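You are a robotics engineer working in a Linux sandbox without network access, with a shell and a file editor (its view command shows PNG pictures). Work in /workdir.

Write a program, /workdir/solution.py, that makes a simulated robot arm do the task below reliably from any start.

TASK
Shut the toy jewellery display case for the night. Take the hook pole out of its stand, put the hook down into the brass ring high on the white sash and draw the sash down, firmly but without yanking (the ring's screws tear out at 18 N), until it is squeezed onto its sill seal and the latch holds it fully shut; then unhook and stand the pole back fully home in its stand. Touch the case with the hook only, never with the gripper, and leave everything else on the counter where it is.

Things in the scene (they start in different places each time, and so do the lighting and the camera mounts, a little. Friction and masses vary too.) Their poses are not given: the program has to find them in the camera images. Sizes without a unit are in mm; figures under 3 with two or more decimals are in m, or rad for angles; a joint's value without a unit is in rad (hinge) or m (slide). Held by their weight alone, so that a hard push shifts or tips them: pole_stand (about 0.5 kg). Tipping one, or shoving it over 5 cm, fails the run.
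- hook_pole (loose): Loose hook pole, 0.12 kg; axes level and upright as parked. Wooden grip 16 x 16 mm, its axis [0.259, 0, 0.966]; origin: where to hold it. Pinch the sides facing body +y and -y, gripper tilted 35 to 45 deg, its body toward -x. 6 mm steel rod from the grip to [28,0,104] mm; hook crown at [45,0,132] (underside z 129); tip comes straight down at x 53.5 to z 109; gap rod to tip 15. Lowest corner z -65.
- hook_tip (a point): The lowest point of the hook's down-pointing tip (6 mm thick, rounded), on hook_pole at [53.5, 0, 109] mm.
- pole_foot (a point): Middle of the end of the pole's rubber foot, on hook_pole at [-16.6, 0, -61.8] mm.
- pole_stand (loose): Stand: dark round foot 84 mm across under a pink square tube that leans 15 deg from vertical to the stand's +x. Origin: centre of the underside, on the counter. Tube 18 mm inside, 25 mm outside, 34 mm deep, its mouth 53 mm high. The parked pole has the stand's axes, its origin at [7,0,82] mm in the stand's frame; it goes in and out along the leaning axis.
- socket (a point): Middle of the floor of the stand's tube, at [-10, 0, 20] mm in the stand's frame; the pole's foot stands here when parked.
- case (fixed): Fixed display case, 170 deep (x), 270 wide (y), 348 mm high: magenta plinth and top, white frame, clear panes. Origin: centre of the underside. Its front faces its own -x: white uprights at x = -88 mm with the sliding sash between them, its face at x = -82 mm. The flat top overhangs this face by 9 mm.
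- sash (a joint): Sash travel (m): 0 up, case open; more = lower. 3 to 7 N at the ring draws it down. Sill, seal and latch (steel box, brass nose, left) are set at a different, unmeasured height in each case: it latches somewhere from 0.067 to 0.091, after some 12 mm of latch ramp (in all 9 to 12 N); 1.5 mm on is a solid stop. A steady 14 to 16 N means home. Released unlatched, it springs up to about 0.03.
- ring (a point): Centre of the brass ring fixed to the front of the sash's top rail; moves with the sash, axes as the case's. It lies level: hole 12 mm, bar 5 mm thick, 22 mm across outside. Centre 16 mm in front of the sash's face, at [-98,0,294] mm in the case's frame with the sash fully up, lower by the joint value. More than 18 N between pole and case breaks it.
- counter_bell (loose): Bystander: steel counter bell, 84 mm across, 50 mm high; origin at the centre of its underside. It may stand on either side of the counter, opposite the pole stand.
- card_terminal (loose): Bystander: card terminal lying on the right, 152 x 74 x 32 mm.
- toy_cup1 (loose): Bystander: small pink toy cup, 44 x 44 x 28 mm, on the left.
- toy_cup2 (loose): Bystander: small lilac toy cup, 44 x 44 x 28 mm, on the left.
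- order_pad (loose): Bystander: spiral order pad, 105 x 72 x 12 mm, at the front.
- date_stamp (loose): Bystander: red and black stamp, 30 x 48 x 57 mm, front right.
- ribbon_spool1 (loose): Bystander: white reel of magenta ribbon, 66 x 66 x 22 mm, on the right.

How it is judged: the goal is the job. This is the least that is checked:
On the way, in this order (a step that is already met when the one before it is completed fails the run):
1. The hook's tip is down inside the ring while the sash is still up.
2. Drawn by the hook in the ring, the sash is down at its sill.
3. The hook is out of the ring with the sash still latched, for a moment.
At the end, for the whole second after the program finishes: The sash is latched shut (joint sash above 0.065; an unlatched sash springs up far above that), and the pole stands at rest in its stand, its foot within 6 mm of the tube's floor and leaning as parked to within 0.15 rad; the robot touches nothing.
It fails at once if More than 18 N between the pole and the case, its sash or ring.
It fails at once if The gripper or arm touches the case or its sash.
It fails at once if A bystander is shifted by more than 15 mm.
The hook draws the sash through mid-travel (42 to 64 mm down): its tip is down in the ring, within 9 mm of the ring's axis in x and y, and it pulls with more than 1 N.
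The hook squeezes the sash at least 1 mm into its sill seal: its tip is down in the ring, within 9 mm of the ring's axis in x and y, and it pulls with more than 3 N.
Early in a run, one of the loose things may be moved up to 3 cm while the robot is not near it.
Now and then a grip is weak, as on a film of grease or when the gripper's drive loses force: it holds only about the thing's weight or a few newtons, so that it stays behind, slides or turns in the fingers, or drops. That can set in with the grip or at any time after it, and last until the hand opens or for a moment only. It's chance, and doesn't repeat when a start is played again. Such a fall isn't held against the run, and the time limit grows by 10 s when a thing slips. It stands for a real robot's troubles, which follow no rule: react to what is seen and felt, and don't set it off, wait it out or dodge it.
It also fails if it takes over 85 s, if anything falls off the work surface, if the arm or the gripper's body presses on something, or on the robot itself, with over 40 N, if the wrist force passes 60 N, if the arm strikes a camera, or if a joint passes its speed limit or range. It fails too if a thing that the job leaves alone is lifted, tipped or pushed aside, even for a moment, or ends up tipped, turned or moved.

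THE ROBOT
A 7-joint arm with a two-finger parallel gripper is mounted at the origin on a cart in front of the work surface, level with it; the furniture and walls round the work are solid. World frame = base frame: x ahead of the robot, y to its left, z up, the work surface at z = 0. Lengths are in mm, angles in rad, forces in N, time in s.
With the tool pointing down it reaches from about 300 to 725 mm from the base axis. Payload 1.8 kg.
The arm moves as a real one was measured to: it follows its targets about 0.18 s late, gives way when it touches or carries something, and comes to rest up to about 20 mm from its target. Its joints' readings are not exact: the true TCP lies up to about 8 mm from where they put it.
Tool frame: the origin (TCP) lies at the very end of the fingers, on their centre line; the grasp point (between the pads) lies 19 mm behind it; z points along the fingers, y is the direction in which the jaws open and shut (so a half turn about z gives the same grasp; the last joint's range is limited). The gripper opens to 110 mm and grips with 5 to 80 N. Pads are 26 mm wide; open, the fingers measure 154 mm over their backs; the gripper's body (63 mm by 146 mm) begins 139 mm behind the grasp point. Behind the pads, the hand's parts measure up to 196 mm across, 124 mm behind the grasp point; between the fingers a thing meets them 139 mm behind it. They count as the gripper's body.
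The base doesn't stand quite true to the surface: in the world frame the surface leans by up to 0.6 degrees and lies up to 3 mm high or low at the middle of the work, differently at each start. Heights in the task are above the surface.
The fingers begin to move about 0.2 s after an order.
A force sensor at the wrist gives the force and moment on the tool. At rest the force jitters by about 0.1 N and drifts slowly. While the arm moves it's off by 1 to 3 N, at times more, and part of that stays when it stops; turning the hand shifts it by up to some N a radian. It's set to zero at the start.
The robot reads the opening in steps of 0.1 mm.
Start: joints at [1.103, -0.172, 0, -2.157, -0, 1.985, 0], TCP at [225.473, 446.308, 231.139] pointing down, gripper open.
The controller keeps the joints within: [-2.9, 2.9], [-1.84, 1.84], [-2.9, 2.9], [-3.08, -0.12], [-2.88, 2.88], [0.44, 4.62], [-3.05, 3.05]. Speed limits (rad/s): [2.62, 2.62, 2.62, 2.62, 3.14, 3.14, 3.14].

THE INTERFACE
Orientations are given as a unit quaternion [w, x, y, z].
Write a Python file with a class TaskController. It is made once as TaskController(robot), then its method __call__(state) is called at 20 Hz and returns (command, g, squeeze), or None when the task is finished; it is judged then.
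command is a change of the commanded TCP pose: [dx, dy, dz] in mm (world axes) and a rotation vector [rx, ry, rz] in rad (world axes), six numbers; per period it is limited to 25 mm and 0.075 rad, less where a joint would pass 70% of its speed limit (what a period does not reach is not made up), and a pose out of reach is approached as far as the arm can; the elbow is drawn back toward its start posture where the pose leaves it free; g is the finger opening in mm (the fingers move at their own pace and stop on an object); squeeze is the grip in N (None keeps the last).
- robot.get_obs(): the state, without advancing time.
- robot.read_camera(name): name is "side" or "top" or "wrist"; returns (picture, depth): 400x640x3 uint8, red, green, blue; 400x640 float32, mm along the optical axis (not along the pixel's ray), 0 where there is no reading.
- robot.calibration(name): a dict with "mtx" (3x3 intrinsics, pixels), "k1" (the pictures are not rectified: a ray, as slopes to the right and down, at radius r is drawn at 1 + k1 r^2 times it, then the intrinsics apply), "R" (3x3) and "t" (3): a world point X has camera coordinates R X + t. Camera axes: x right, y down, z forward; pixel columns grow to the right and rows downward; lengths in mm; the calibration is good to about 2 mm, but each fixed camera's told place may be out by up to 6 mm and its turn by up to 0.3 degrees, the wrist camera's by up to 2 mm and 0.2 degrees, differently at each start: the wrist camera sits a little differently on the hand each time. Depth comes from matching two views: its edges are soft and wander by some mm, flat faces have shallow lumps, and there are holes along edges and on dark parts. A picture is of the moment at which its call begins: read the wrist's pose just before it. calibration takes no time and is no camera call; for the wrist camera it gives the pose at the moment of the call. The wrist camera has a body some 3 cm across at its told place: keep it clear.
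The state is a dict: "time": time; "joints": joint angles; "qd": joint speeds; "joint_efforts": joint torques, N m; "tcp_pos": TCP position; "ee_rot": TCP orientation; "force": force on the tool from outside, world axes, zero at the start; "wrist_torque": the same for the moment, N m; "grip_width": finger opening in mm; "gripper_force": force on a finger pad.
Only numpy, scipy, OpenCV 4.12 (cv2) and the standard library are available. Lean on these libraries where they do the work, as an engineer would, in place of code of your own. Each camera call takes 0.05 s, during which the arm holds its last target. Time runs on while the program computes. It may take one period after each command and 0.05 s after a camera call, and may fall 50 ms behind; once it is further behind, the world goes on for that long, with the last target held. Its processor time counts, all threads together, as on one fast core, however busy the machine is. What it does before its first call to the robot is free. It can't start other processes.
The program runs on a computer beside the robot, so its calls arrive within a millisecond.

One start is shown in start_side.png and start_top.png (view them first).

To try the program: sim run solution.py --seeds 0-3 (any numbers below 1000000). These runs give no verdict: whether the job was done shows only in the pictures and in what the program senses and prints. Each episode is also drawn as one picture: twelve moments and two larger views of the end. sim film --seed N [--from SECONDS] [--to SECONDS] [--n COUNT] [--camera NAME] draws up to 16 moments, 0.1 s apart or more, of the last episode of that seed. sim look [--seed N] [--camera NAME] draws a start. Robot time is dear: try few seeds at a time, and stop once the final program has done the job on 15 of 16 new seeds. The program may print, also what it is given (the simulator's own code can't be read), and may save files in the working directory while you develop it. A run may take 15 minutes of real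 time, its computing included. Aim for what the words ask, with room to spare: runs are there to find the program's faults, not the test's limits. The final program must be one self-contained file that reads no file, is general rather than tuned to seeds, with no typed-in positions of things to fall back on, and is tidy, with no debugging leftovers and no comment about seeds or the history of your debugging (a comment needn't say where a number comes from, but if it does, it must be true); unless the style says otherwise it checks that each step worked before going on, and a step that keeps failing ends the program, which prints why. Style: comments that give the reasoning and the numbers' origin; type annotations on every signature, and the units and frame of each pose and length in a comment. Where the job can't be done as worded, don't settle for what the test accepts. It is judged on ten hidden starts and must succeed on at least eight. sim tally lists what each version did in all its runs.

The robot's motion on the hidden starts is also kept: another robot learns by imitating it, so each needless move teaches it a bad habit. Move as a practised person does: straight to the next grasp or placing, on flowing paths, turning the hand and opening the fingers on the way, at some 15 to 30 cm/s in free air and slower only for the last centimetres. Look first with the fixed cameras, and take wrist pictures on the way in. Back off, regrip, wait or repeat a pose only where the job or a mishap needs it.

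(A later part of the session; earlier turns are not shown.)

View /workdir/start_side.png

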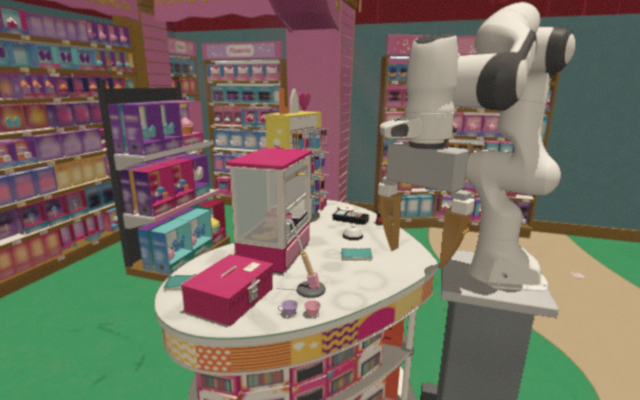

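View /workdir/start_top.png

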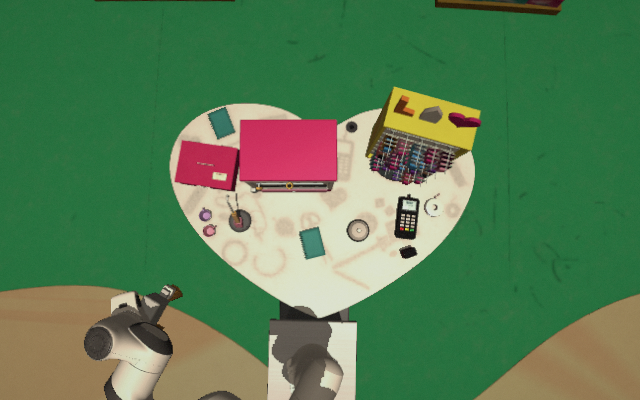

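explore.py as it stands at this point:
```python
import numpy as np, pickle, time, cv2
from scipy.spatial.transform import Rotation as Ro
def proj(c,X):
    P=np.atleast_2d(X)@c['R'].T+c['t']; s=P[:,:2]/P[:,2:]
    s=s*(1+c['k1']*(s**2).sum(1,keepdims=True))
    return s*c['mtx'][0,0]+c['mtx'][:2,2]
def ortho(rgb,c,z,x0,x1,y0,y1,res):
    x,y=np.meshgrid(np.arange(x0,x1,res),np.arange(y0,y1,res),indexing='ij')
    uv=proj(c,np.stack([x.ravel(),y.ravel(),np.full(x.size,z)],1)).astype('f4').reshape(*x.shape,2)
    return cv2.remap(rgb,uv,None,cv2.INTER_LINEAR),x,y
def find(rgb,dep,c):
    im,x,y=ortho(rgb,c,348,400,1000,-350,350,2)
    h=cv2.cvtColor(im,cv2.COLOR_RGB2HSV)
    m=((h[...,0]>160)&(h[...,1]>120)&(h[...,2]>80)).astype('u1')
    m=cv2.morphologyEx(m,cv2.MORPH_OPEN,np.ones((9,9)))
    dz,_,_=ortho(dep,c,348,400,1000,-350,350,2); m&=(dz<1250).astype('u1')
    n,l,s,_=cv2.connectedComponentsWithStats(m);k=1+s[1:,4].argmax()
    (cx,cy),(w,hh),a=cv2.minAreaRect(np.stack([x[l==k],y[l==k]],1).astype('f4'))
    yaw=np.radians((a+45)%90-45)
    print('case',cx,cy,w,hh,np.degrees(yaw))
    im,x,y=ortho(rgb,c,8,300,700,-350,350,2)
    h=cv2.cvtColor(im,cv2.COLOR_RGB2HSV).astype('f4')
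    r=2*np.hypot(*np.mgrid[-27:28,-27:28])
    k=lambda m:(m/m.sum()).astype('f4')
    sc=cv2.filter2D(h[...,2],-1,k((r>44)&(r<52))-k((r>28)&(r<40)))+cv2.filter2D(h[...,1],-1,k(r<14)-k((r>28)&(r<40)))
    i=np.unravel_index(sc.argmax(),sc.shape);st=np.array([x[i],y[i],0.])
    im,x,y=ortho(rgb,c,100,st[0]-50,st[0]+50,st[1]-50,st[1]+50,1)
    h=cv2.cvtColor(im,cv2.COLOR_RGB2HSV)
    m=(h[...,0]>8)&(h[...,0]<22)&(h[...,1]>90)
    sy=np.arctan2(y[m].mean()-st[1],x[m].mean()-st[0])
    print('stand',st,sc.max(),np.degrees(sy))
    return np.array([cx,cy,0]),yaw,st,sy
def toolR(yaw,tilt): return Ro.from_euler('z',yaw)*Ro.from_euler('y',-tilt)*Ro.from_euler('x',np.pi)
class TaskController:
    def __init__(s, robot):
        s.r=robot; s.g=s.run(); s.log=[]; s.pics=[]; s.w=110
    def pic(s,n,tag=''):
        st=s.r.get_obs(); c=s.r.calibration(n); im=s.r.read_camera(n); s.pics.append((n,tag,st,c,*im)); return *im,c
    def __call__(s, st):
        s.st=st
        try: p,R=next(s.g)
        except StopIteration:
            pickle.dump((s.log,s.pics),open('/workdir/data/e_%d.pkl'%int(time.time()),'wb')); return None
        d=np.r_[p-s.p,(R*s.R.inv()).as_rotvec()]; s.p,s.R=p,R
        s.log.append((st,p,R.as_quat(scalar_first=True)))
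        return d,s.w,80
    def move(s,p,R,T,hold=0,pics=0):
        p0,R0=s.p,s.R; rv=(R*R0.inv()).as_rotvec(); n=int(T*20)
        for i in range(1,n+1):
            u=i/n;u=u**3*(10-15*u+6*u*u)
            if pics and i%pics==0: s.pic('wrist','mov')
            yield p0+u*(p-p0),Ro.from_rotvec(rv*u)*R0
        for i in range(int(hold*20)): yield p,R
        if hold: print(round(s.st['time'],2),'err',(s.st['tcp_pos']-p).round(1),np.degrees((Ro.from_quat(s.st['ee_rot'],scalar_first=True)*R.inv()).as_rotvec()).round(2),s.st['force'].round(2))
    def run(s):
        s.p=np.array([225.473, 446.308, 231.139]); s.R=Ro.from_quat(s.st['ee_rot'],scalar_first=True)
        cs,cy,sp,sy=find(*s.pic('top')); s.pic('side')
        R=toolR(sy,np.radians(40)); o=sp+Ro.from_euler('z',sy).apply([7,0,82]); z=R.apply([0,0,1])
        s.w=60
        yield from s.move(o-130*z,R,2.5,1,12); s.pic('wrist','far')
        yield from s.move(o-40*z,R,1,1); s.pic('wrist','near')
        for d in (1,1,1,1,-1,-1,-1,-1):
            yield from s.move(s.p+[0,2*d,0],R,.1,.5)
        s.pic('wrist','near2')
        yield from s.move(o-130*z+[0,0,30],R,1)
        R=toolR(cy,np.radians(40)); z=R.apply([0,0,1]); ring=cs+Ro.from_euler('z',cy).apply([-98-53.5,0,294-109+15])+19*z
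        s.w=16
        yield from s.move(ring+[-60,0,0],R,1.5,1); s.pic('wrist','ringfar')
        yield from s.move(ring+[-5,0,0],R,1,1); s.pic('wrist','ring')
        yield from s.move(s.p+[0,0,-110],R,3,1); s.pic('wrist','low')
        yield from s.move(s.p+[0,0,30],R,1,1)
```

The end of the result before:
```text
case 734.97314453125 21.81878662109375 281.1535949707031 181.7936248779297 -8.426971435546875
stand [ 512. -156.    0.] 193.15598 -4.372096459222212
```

```bash
cd /workdir; sim run explore.py --seeds 0-0; ls pics data; cat > show.py <<'E'
import pickle,glob,sys,cv2,numpy as np
f=sys.argv[1] if len(sys.argv)>1 else sorted(glob.glob('data/e_*'))[-1]
log,pics=pickle.load(open(f,'rb'))[:2]
ims=[]
for n,tag,st,c,rgb,dep in pics:
    if n!='wrist':continue
    im=rgb[...,::-1].copy();cv2.putText(im,'%s %.2f'%(tag,st['time']),(5,20),0,.6,(0,255,255),2);ims.append(im)
while len(ims)%3: ims.append(ims[0]*0)
cv2.imwrite('v.png',np.vstack([np.hstack(ims[i:i+3]) for i in range(0,len(ims),3)]))
E
python3 show.py
```

View /workdir/v.png

```text
seed 0: stopped at 4.22 s: the arm or the gripper's body pressed on something with over 40 N (4.22 s)
  peaks (forces smoothed over 0.04 s; joint_speed as a share of its limit): {'wrist_N': 4.43, 'joint_speed': 0.68}
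  printed:
    case 734.97314453125 21.81878662109375 281.1535949707031 181.7936248779297 -8.426971435546875
    stand [ 512. -156.    0.] 193.15598 -4.372096459222212
    3.8 err [-16.3  30.4  10.1] [-0.46  3.38  3.75] [ 0.53 -0.35  0.28]
seed 0 drawn, picture: /workdir/pics/film_2_0.png
1 run
data:
g_1799216190541.pkl

pics:
film_2_0.png
look_1.png
look_2.png
look_3.png
look_4.png
Traceback (most recent call last):
  File "/workdir/show.py", line 2, in <module>
    f=sys.argv[1] if len(sys.argv)>1 else sorted(glob.glob('data/e_*'))[-1]
                                          ~~~~~~~~~~~~~~~~~~~~~~~~~~~~~^^^^
IndexError: list index out of range
```

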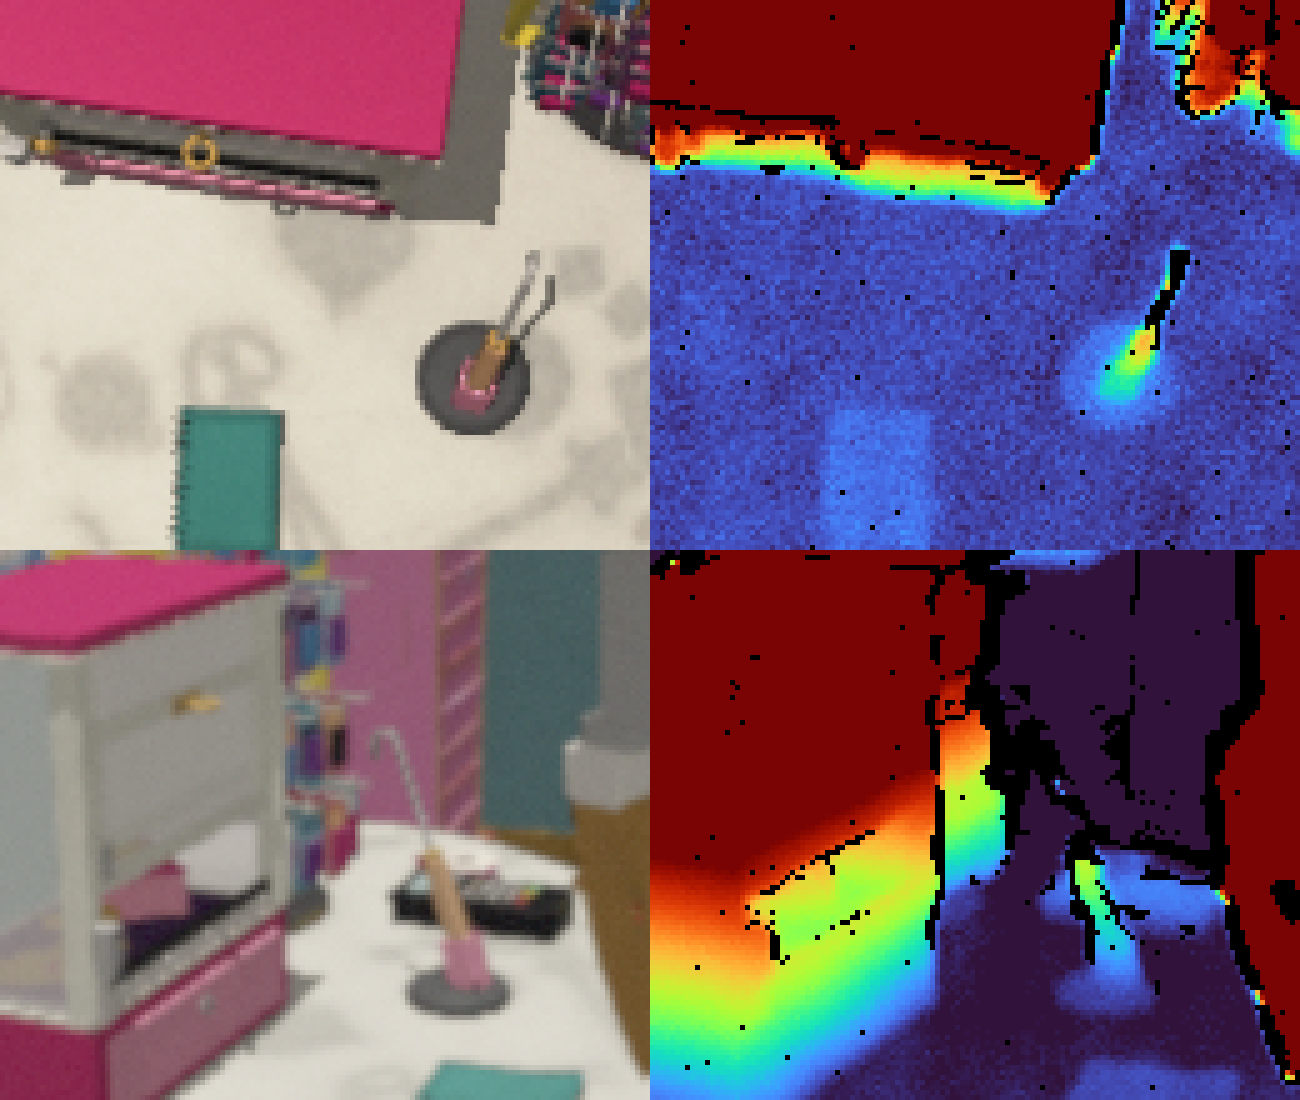

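View /workdir/pics/film_2_0.png

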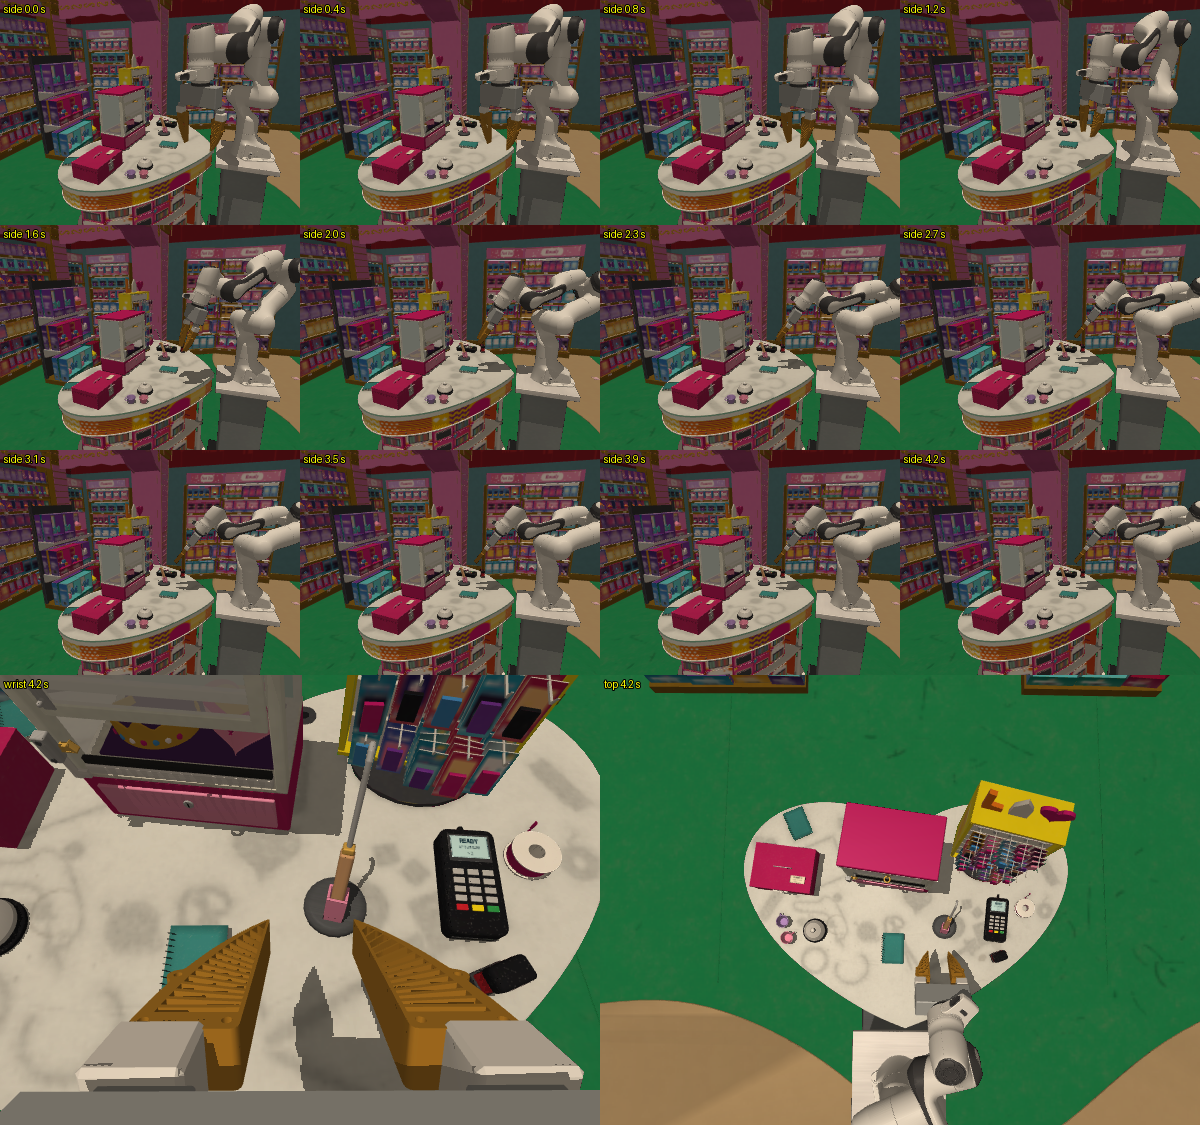

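```bash
cd /workdir; cat > kin.py <<'E'
import numpy as np
from scipy.spatial.transform import Rotation as Ro
DH=[(0,333,0),(0,0,-90),(0,316,90),(82.5,0,90),(-82.5,384,-90),(0,0,90),(88,0,90)]
def frames(q):
    T=np.eye(4);o=[]
    for (a,d,al),t in zip(DH,q):
        ca,sa=np.cos(np.radians(al)),np.sin(np.radians(al));c,s=np.cos(t),np.sin(t)
        T=T@np.array([[c,-s,0,a],[s*ca,c*ca,-sa,-d*sa],[s*sa,c*sa,ca,d*ca],[0,0,0,1]]);o.append(T)
    return o
q0=np.array([1.103, -0.172, 0, -2.157, -0, 1.985, 0])
T7=frames(q0)[-1]
L=T7[2,3]-231.139
def fk(q):
    F=frames(q);T=F[-1];p=T[:3,3]+L*T[:3,2]
    J=np.array([np.r_[np.cross(f[:3,2],p-f[:3,3]),f[:3,2]] for f in F]).T
    return p,T[:3,:3],J
def ik(p,R,q=q0):
    q=q.copy()
    for i in range(400):
        pp,RR,J=fk(q);e=np.r_[p-pp,300*(R*Ro.from_matrix(RR).inv()).as_rotvec()];J[3:]*=300
        Ji=np.linalg.pinv(J);dq=Ji@e+.1*(np.eye(7)-Ji@J)@((q0-q)*np.array([0,0,1,0,0,0,0]));q+=dq*min(1,.1/abs(dq).max())
    return q
def toolR(yaw,tilt): return Ro.from_euler('z',yaw)*Ro.from_euler('y',-tilt)*Ro.from_euler('x',np.pi)
if __name__=='__main__':
    print(L,fk(q0)[:2])
    for tilt in (30,35,40,45):
      for back in (130,100,60,0,-19):
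        R=toolR(np.radians(-4),np.radians(tilt));p=np.array([519,-156,82])-back*R.apply([0,0,1])
        q=ik(p,R);F=frames(q);print(tilt,back,q.round(2),'wrist',F[4][:3,3].round(),'elbow',F[3][:3,3].round(), np.linalg.norm(F[4][:3,3]-[0,0,333]).round())
E
python3 kin.py; sim film --seed 0 --from 3.9 --to 4.22 --n 2 --camera side
```

```text
348.29688713968767 (array([225.42828169, 446.21882648, 231.139     ]), array([[ 4.50920462e-01,  8.92564136e-01,  1.84771687e-16],
       [ 8.92564136e-01, -4.50920462e-01,  1.09243491e-16],
       [ 1.15124256e-16,  1.20657644e-16, -1.00000000e+00]]))
30 130 [-0.37 -0.61 -0.   -2.86  0.38  2.74 -0.61] wrist [222. -85. 460.] elbow [-105.   40.  640.] 269.0
30 100 [-0.33 -0.49 -0.   -2.85  0.45  2.84 -0.66] wrist [239. -82. 436.] elbow [-72.  25. 651.] 273.0
30 60 [-0.27 -0.32 -0.   -2.81  0.63  2.97 -0.8 ] wrist [267. -75. 405.] elbow [-22.   6. 659.] 286.0
30 0 [-0.18 -0.07 -0.   -2.66  1.13  3.08 -1.23] wrist [325. -59. 369.] elbow [ 60. -11. 654.] 333.0
30 -19 [ 1.26 -0.16 -1.5  -2.71  0.6   3.23 -0.82] wrist [308. -77. 337.] elbow [ 65. -68. 646.] 317.0
35 130 [-0.35 -0.67 -0.   -2.97  0.57  2.85 -0.78] wrist [199. -72. 438.] elbow [-122.   44.  633.] 236.0
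35 100 [-0.28 -0.52 -0.   -2.93  0.74  2.96 -0.91] wrist [223. -66. 418.] elbow [-82.  24. 648.] 248.0
35 60 [-0.2  -0.32 -0.   -2.82  1.14  3.06 -1.25] wrist [268. -55. 400.] elbow [-21.   4. 659.] 282.0
35 0 [ 1.04 -0.28 -1.31 -2.81  0.54  3.37 -0.84] wrist [276. -74. 333.] elbow [ 35. -99. 642.] 286.0
35 -19 [ 1.41 -0.47 -1.56 -2.67  1.1   3.52 -1.42] wrist [326. -55. 344.] elbow [  59. -153.  616.] 330.0
40 130 [-0.29 -0.7  -0.   -3.04  0.89  2.96 -1.05] wrist [184. -56. 420.] elbow [-135.   41.  628.] 211.0
40 100 [-0.21 -0.52 -0.   -2.94  1.27  3.04 -1.38] wrist [225. -49. 414.] elbow [-84.  18. 648.] 244.0
40 60 [ 0.42 -0.44 -0.77 -2.99  0.42  3.36 -0.78] wrist [214. -73. 354.] elbow [-52. -86. 644.] 227.0
40 0 [-0.61  0.06 -0.   -2.82 -0.79  3.63  0.29] wrist [ 229. -161.  295.] elbow [ 82. -58. 644.] 283.0
40 -19 [-0.57  0.13 -0.   -2.79 -0.68  3.66  0.22] wrist [ 241. -155.  279.] elbow [103. -66. 636.] 292.0
45 130 [-0.23 -0.7  -0.   -3.05  1.41  3.03 -1.53] wrist [185. -45. 418.] elbow [-138.   32.  627.] 209.0
45 100 [ 0.3  -0.66 -0.65 -3.12  0.62  3.39 -1.  ] wrist [175. -58. 365.] elbow [-120.  -89.  623.] 187.0
45 60 [-0.76 -0.12 -0.   -2.97 -0.95  3.73  0.33] wrist [ 170. -160.  312.] elbow [ 33. -31. 656.] 235.0
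45 0 [-0.6   0.13 -0.   -2.88 -0.61  3.81  0.11] wrist [ 211. -144.  266.] elbow [101. -69. 636.] 264.0
45 -19 [-0.56  0.2  -0.   -2.84 -0.55  3.84  0.08] wrist [ 224. -142.  253.] elbow [121. -77. 626.] 277.0
picture: /workdir/pics/part_0_0.png
```

View /workdir/pics/part_0_0.png

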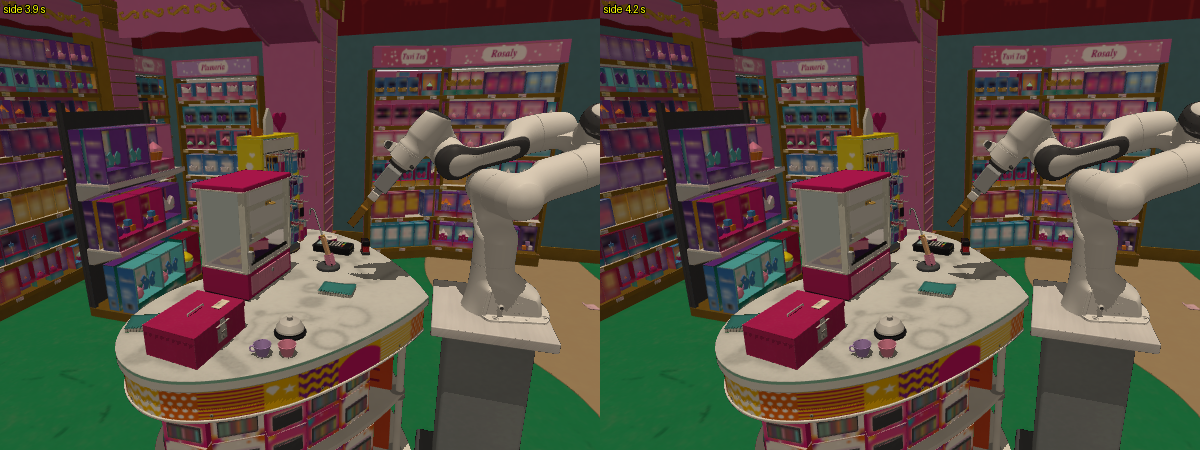

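```bash
cd /workdir; python3 - <<'E'
import re
s=open('explore.py').read()
s=s.replace("""        d=np.r_[p-s.p""","""        if len(s.log)%20==0 or st['joints'][3]<-2.95: pickle.dump((s.log,s.pics),open(s.f,'wb'))
        if st['joints'][3]<-2.95: print('fold',st['joints']); return None
        d=np.r_[p-s.p""")
s=s.replace("open('/workdir/data/e_%d.pkl'%int(time.time()),'wb')","open(s.f,'wb')").replace("s.w=110","s.w=110; s.f='/workdir/data/e_%d.pkl'%int(time.time()*1000)")
s=s.replace("s.st['force'].round(2))","s.st['force'].round(2),s.st['joints'].round(2))")
i=s.index("        R=toolR(sy")
s=s[:i]+'''        Z=Ro.from_euler('z',sy); o=sp+Z.apply([7,0,82])
        s.w=60
        yield from s.move(o+Z.apply([-45,0,100]),toolR(sy,np.radians(15)),3,1,12); s.pic('wrist','far')
        R=toolR(sy,np.radians(36)); z=R.apply([0,0,1])
        yield from s.move(o+10*z,R,1.5,1,10); s.pic('wrist','near')
        for d in (1,1,1,-1,-1,-1,-1,-1):
            yield from s.move(s.p+[0,2*d,0],R,.1,.5)
        s.pic('wrist','near2')
        yield from s.move(o+Z.apply([-45,0,100]),toolR(sy,np.radians(15)),1.2)
        R=toolR(cy,np.radians(36)); z=R.apply([0,0,1]); ring=cs+Ro.from_euler('z',cy).apply([-98-53.5,0,294-109+15])+19*z
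        s.w=16
        yield from s.move(ring+[-50,0,0],R,1.5,1); s.pic('wrist','ringfar')
        yield from s.move(ring+[-5,0,0],R,1,1); s.pic('wrist','ring')
        yield from s.move(s.p+[0,0,-110],R,3,1); s.pic('wrist','low')
        yield from s.move(s.p+[0,0,30],R,1,1)
'''
open('explore.py','w').write(s)
E
sim run explore.py --seeds 0-0; python3 show.py
```

View /workdir/v.png

```text
seed 0: ran (25.1 s)
  peaks (forces smoothed over 0.04 s; joint_speed as a share of its limit): {'wrist_N': 2.24, 'joint_speed': 0.69}
  printed:
    case 734.97314453125 21.81878662109375 281.1535949707031 181.7936248779297 -8.426971435546875
    stand [ 512. -156.    0.] 193.15598 -4.372096459222212
    4.35 err [-8.3  4.3 -3.7] [ 0.16  0.34 -0.71] [ 0.54 -0.62  0.16] [ 0.03 -0.4  -0.37 -2.58 -0.12  2.45 -0.16]
    7.05 err [-5.9 -2.1  6.6] [-0.76  3.    0.38] [ 0.5  -0.68  0.6 ] [ 0.94 -0.21 -1.24 -2.8   0.37  3.31 -0.67]
    7.7 err [-5.4 -0.5  6.4] [-0.59  2.96  0.52] [ 0.49 -0.46  0.35] [ 0.94 -0.21 -1.24 -2.81  0.33  3.31 -0.64]
    8.3 err [-4.9  0.5  6.5] [-0.44  2.87  0.58] [ 0.77 -0.54  0.3 ] [ 0.94 -0.21 -1.24 -2.81  0.31  3.32 -0.61]
    8.9 err [-5.1 -0.1  6.3] [-0.33  2.83  0.57] [ 0.33 -0.62  0.27] [ 0.94 -0.21 -1.24 -2.82  0.28  3.32 -0.59]
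    9.5 err [-4.6  1.1  7.1] [-0.38  2.73  0.59] [ 0.26 -0.6   0.3 ] [ 0.93 -0.21 -1.24 -2.82  0.26  3.32 -0.57]
    10.1 err [-4.7  1.5  7.2] [-0.45  2.71  0.59] [ 0.49 -0.69  0.6 ] [ 0.93 -0.21 -1.25 -2.82  0.24  3.32 -0.56]
    10.7 err [-5.3  1.   6.9] [-0.54  2.73  0.54] [ 0.82 -0.41  0.54] [ 0.93 -0.21 -1.26 -2.82  0.23  3.32 -0.56]
    11.3 err [-6.1  0.4  6.5] [-0.64  2.77  0.49] [ 0.44 -0.59  0.46] [ 0.93 -0.21 -1.27 -2.82  0.22  3.32 -0.55]
    11.9 err [-7.  -0.2  6. ] [-0.74  2.81  0.43] [ 0.76 -0.5   0.28] [ 0.93 -0.21 -1.27 -2.82  0.21  3.32 -0.55]
    15.65 err [-1.5  3.6  0.1] [0.11 0.48 0.7 ] [ 0.69 -0.89  0.4 ] [-0.23 -0.39  0.36 -2.79 -0.21  3.02  0.48]
    17.7 err [-7.3  1.7 -1.9] [-0.2   0.31  0.55] [ 0.43 -0.64  0.31] [-0.34 -0.26  0.43 -2.67 -0.35  3.03  0.58]
    21.75 err [-4.7 -1.1 -3.1] [-0.59  0.37  0.08] [0.44 0.15 0.38] [-0.69  0.11  0.67 -2.46 -1.78  3.01  1.84]
    23.8 err [ 4.9  2.4 -5.2] [ 0.46 -0.14 -0.37] [ 0.6  -0.46  0.61] [-0.38  0.03  0.34 -2.48 -1.55  3.07  1.65]
seed 0 drawn, picture: /workdir/pics/film_3_0.png
1 run
```

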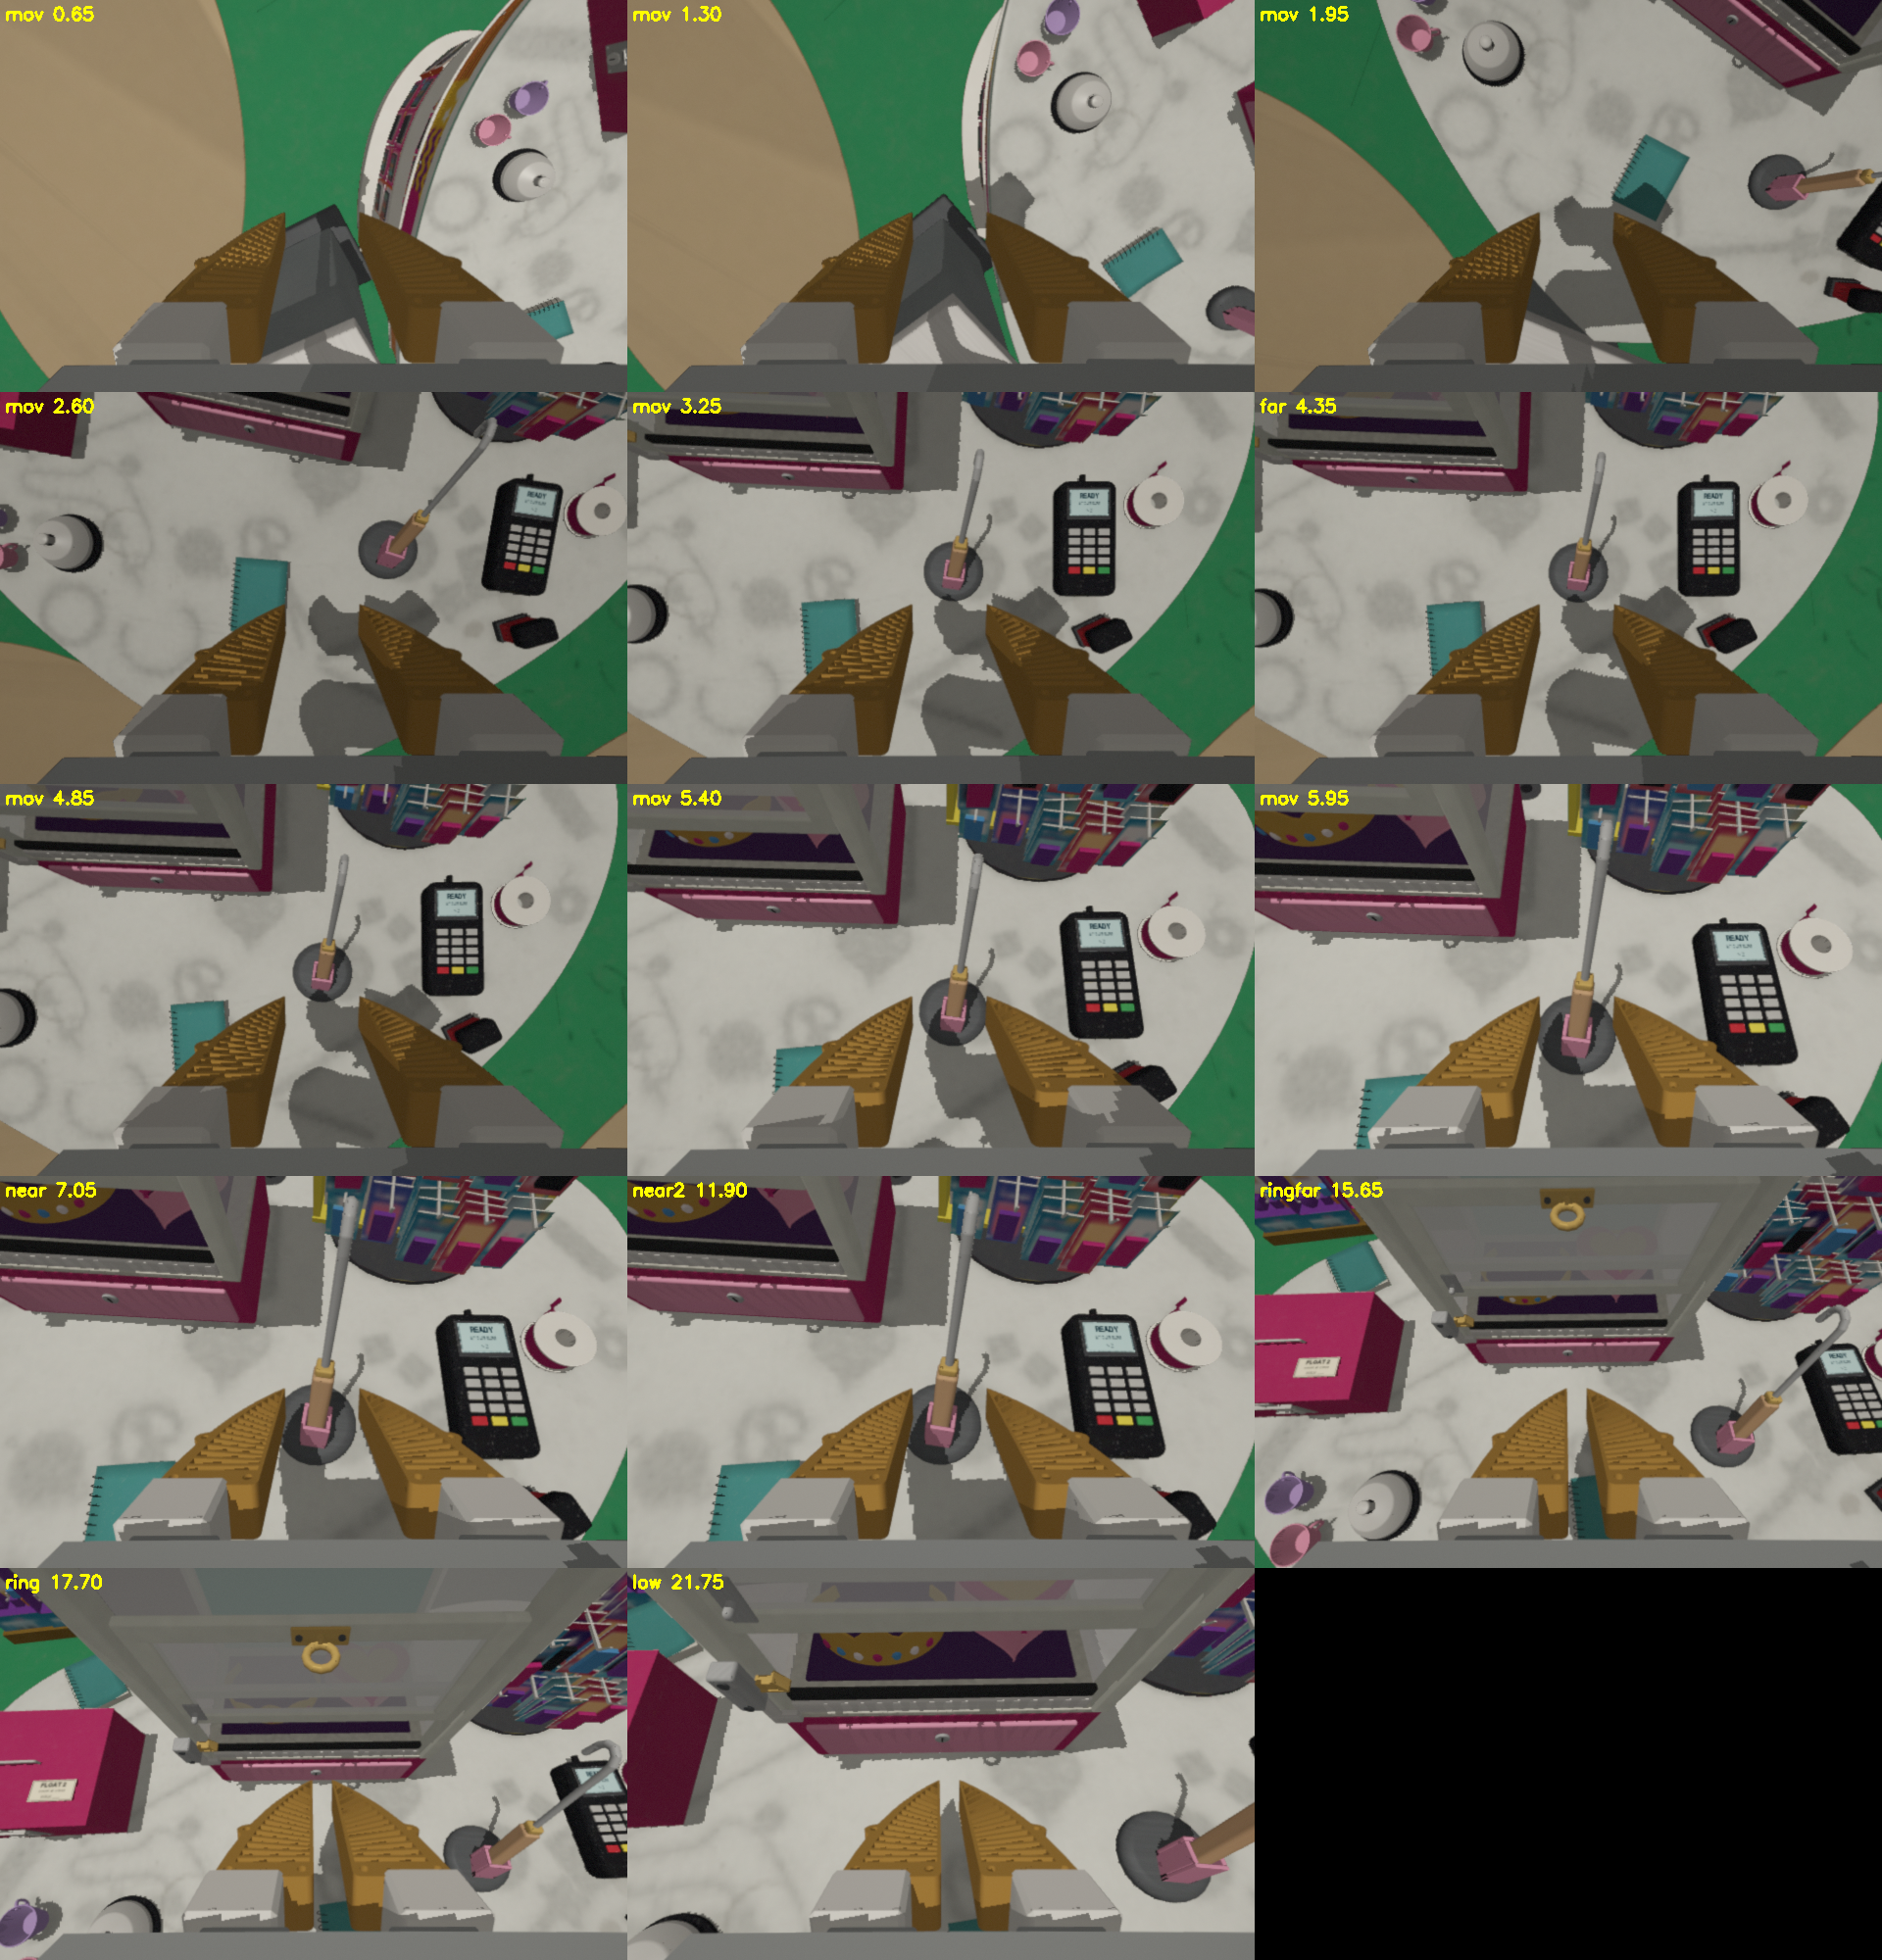

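```bash
cd /workdir; cat > plot.py <<'E'
import cv2,numpy as np
COL=[(0,0,255),(0,160,0),(255,0,0),(0,160,200),(200,0,200),(200,200,0),(0,0,0)]
def panels(t,ps,f='v.png',W=1600,H=260):
    o=[]
    for name,Y in ps:
        Y=np.asarray(Y,float).reshape(len(t),-1);im=np.full((H,W,3),255,'u1');lo,hi=np.nanmin(Y),np.nanmax(Y)+1e-9
        X=60+(t-t[0])/(t[-1]-t[0])*(W-70);fy=lambda y:H-20-(y-lo)/(hi-lo)*(H-40)
        st=10**np.floor(np.log10((hi-lo)/3));st*=(1 if (hi-lo)/st<10 else 2 if (hi-lo)/st<18 else 5)
        for g in np.arange(np.ceil(lo/st)*st,hi,st):
            cv2.line(im,(60,int(fy(g))),(W,int(fy(g))),(225,)*3);cv2.putText(im,'%g'%round(g,4),(2,int(fy(g))+4),0,.4,(0,0,0))
        for g in np.arange(np.ceil(t[0]),t[-1]):
            x=int(np.interp(g,t,X));cv2.line(im,(x,0),(x,H),(225,)*3);cv2.putText(im,'%d'%g,(x,H-4),0,.4,(0,0,0))
        for k in range(Y.shape[1]): cv2.polylines(im,[np.stack([X,fy(Y[:,k])],1).round().astype('i4')],False,COL[k%7],1,cv2.LINE_AA)
        cv2.putText(im,name,(70,14),0,.5,(0,0,0));o.append(im)
    cv2.imwrite(f,np.vstack(o))
E
cat > t2.py <<'E'
import pickle,glob,numpy as np,plot,kin
from scipy.spatial.transform import Rotation as Ro
log,pics=pickle.load(open(sorted(glob.glob('data/e_*'))[-1],'rb'))
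g=lambda k:np.array([l[0][k] for l in log])
t=g('time');P=np.array([l[1] for l in log]);Q=Ro.from_quat([l[2] for l in log],scalar_first=True)
Pd=np.stack([np.interp(t-.23,t,P[:,k]) for k in range(3)],1)
i=np.maximum(np.arange(len(t))-5,0)
er=np.degrees((Ro.from_quat(g('ee_rot'),scalar_first=True)*Q[i].inv()).as_rotvec())
print(np.abs([kin.fk(q)[0]-p for q,p in zip(g('joints'),g('tcp_pos'))]).max(0))
plot.panels(t,[('q',g('joints')),('qd',g('qd')),('vcmd',np.gradient(P,t,axis=0)),('err',np.clip(g('tcp_pos')-Pd,-25,25)),('roterr',er),('F',g('force')),('M',g('wrist_torque'))])
E
python3 t2.py
```

View /workdir/v.png

```text
[0.00182068 0.00034021 0.00311283]
```

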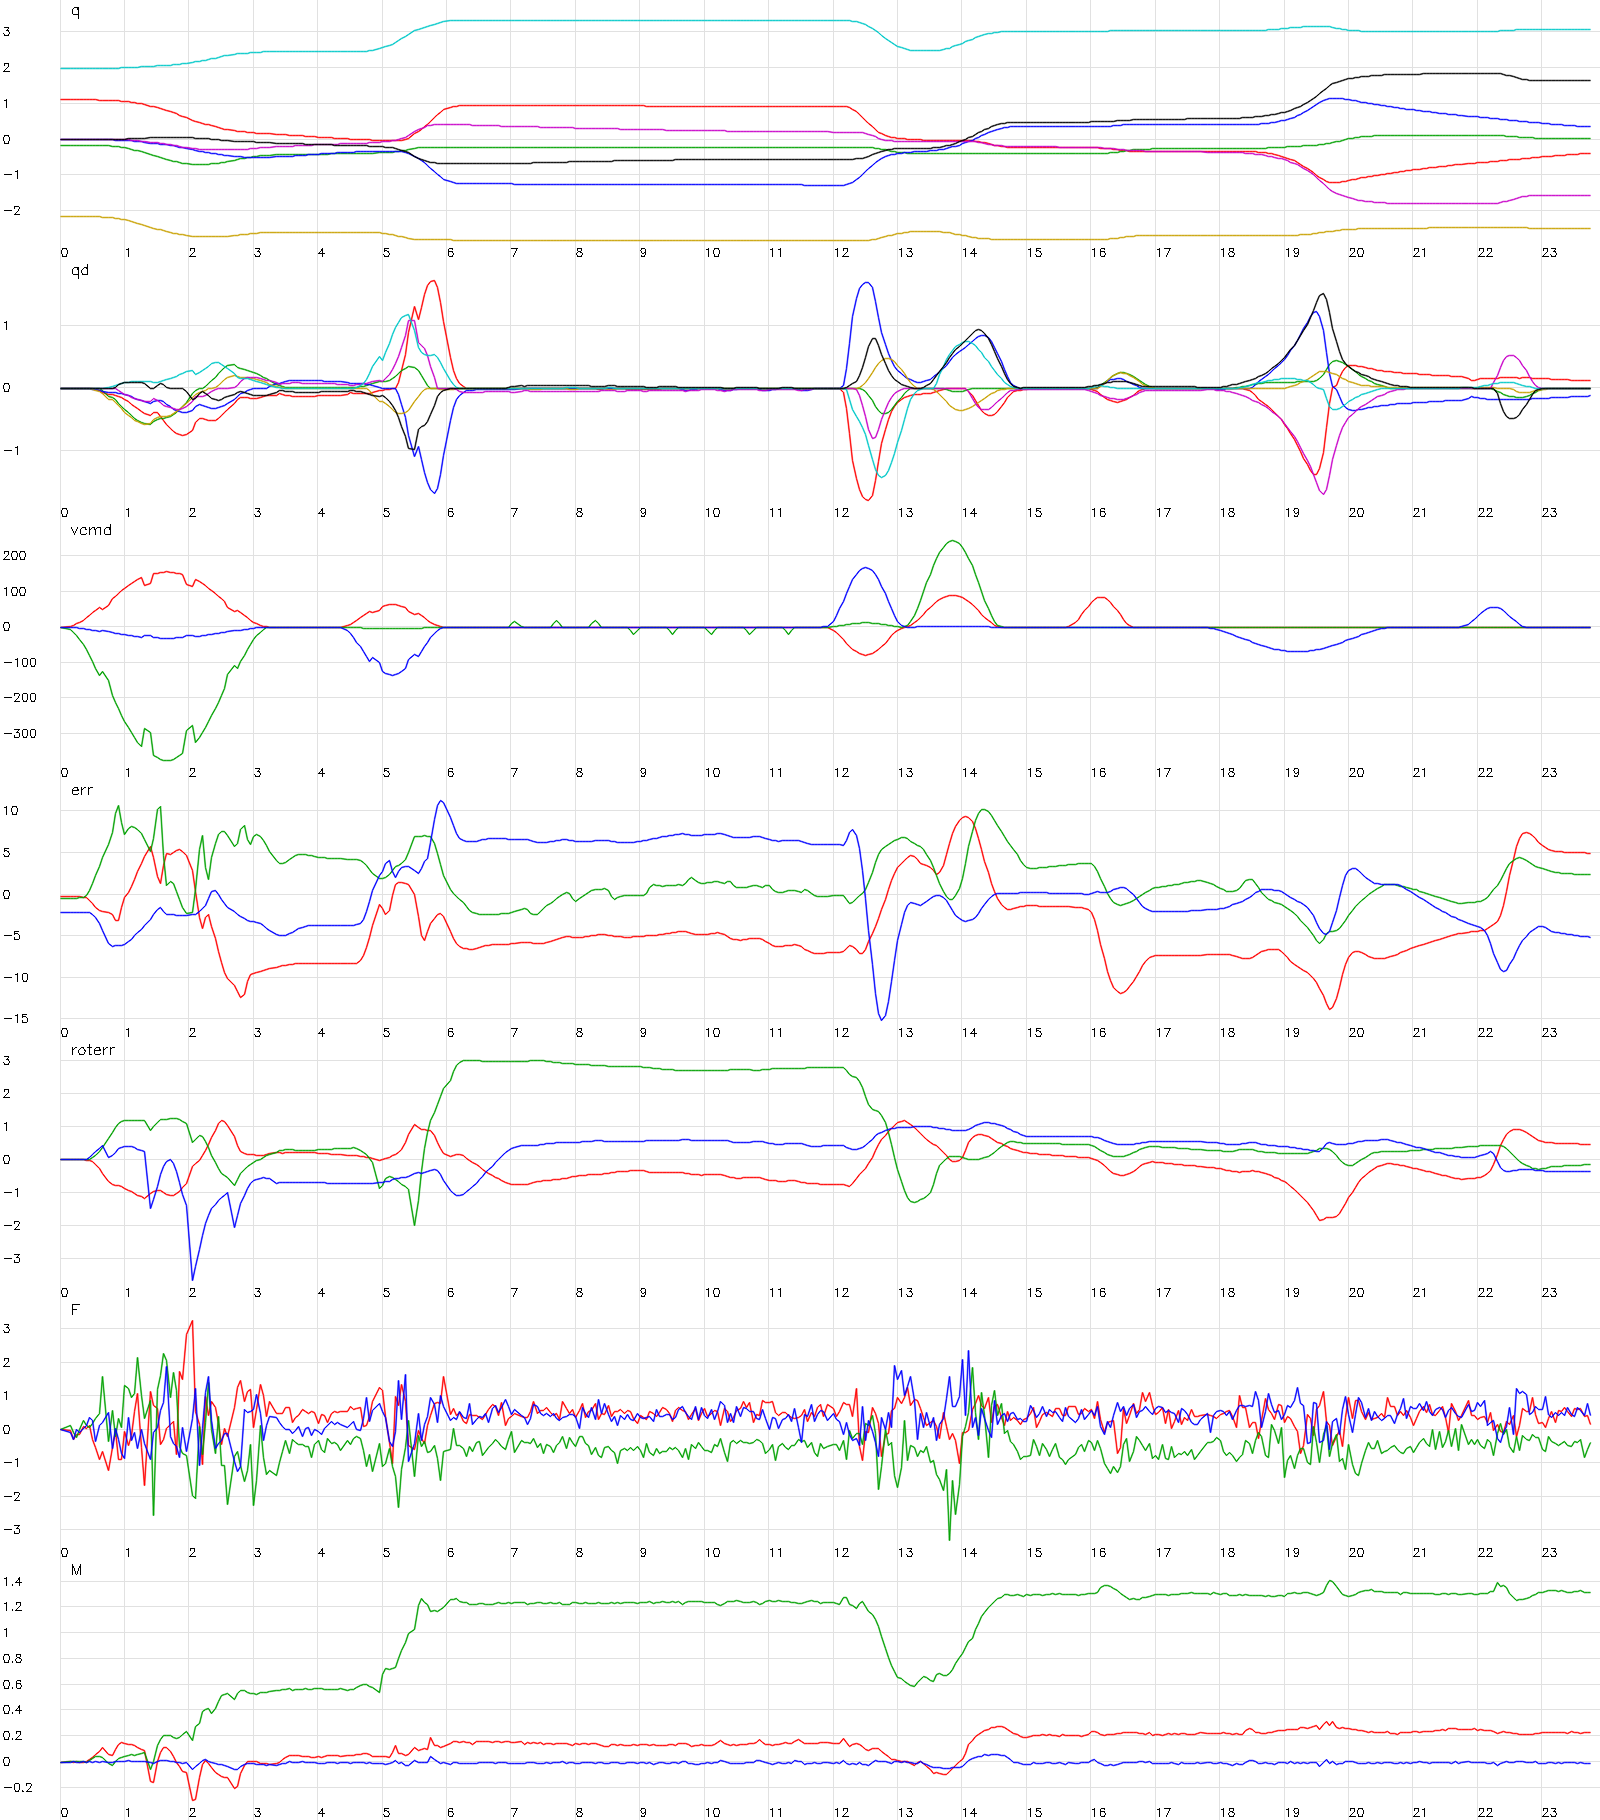

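```bash
cd /workdir; cat > fitik.py <<'E'
import pickle,glob,numpy as np,plot,kin,sys
from scipy.spatial.transform import Rotation as Ro
from scipy.optimize import least_squares
log,pics=pickle.load(open(sorted(glob.glob('data/e_*'))[-1],'rb'))
g=lambda k:np.array([l[0][k] for l in log])
t=g('time');P=np.array([l[1] for l in log]);Q=Ro.from_quat([l[2] for l in log],scalar_first=True);q=g('joints');qd=g('qd')
# null-space regression: n.qd = sum k_i n_i (q0_i-q_i)
A=[];b=[]
for qi,v in zip(q,qd):
    J=kin.fk(qi)[2];n=np.linalg.svd(J)[2][-1]; n*=np.sign(n[0]);A.append(n*(kin.q0-qi));b.append(n@v)
A=np.array(A);b=np.array(b);k=np.linalg.lstsq(A,b,rcond=None)[0];print(k.round(3))
k2=np.linalg.lstsq(A[:,2:3],b,rcond=None)[0];print(k2)
k3=np.linalg.lstsq(A[:,1:6].sum(1,keepdims=True),b,rcond=None)[0];print(k3)
plot.panels(t,[('n',np.c_[b,A@k,A[:,2:3]@k2,A[:,1:6].sum(1)*k3])],H=500)
E
python3 fitik.py
```

View /workdir/v.png

```text
[-0.06   0.213  0.67  -9.841 -1.258 -1.108  0.198]
[0.5538897]
[0.60001307]
```

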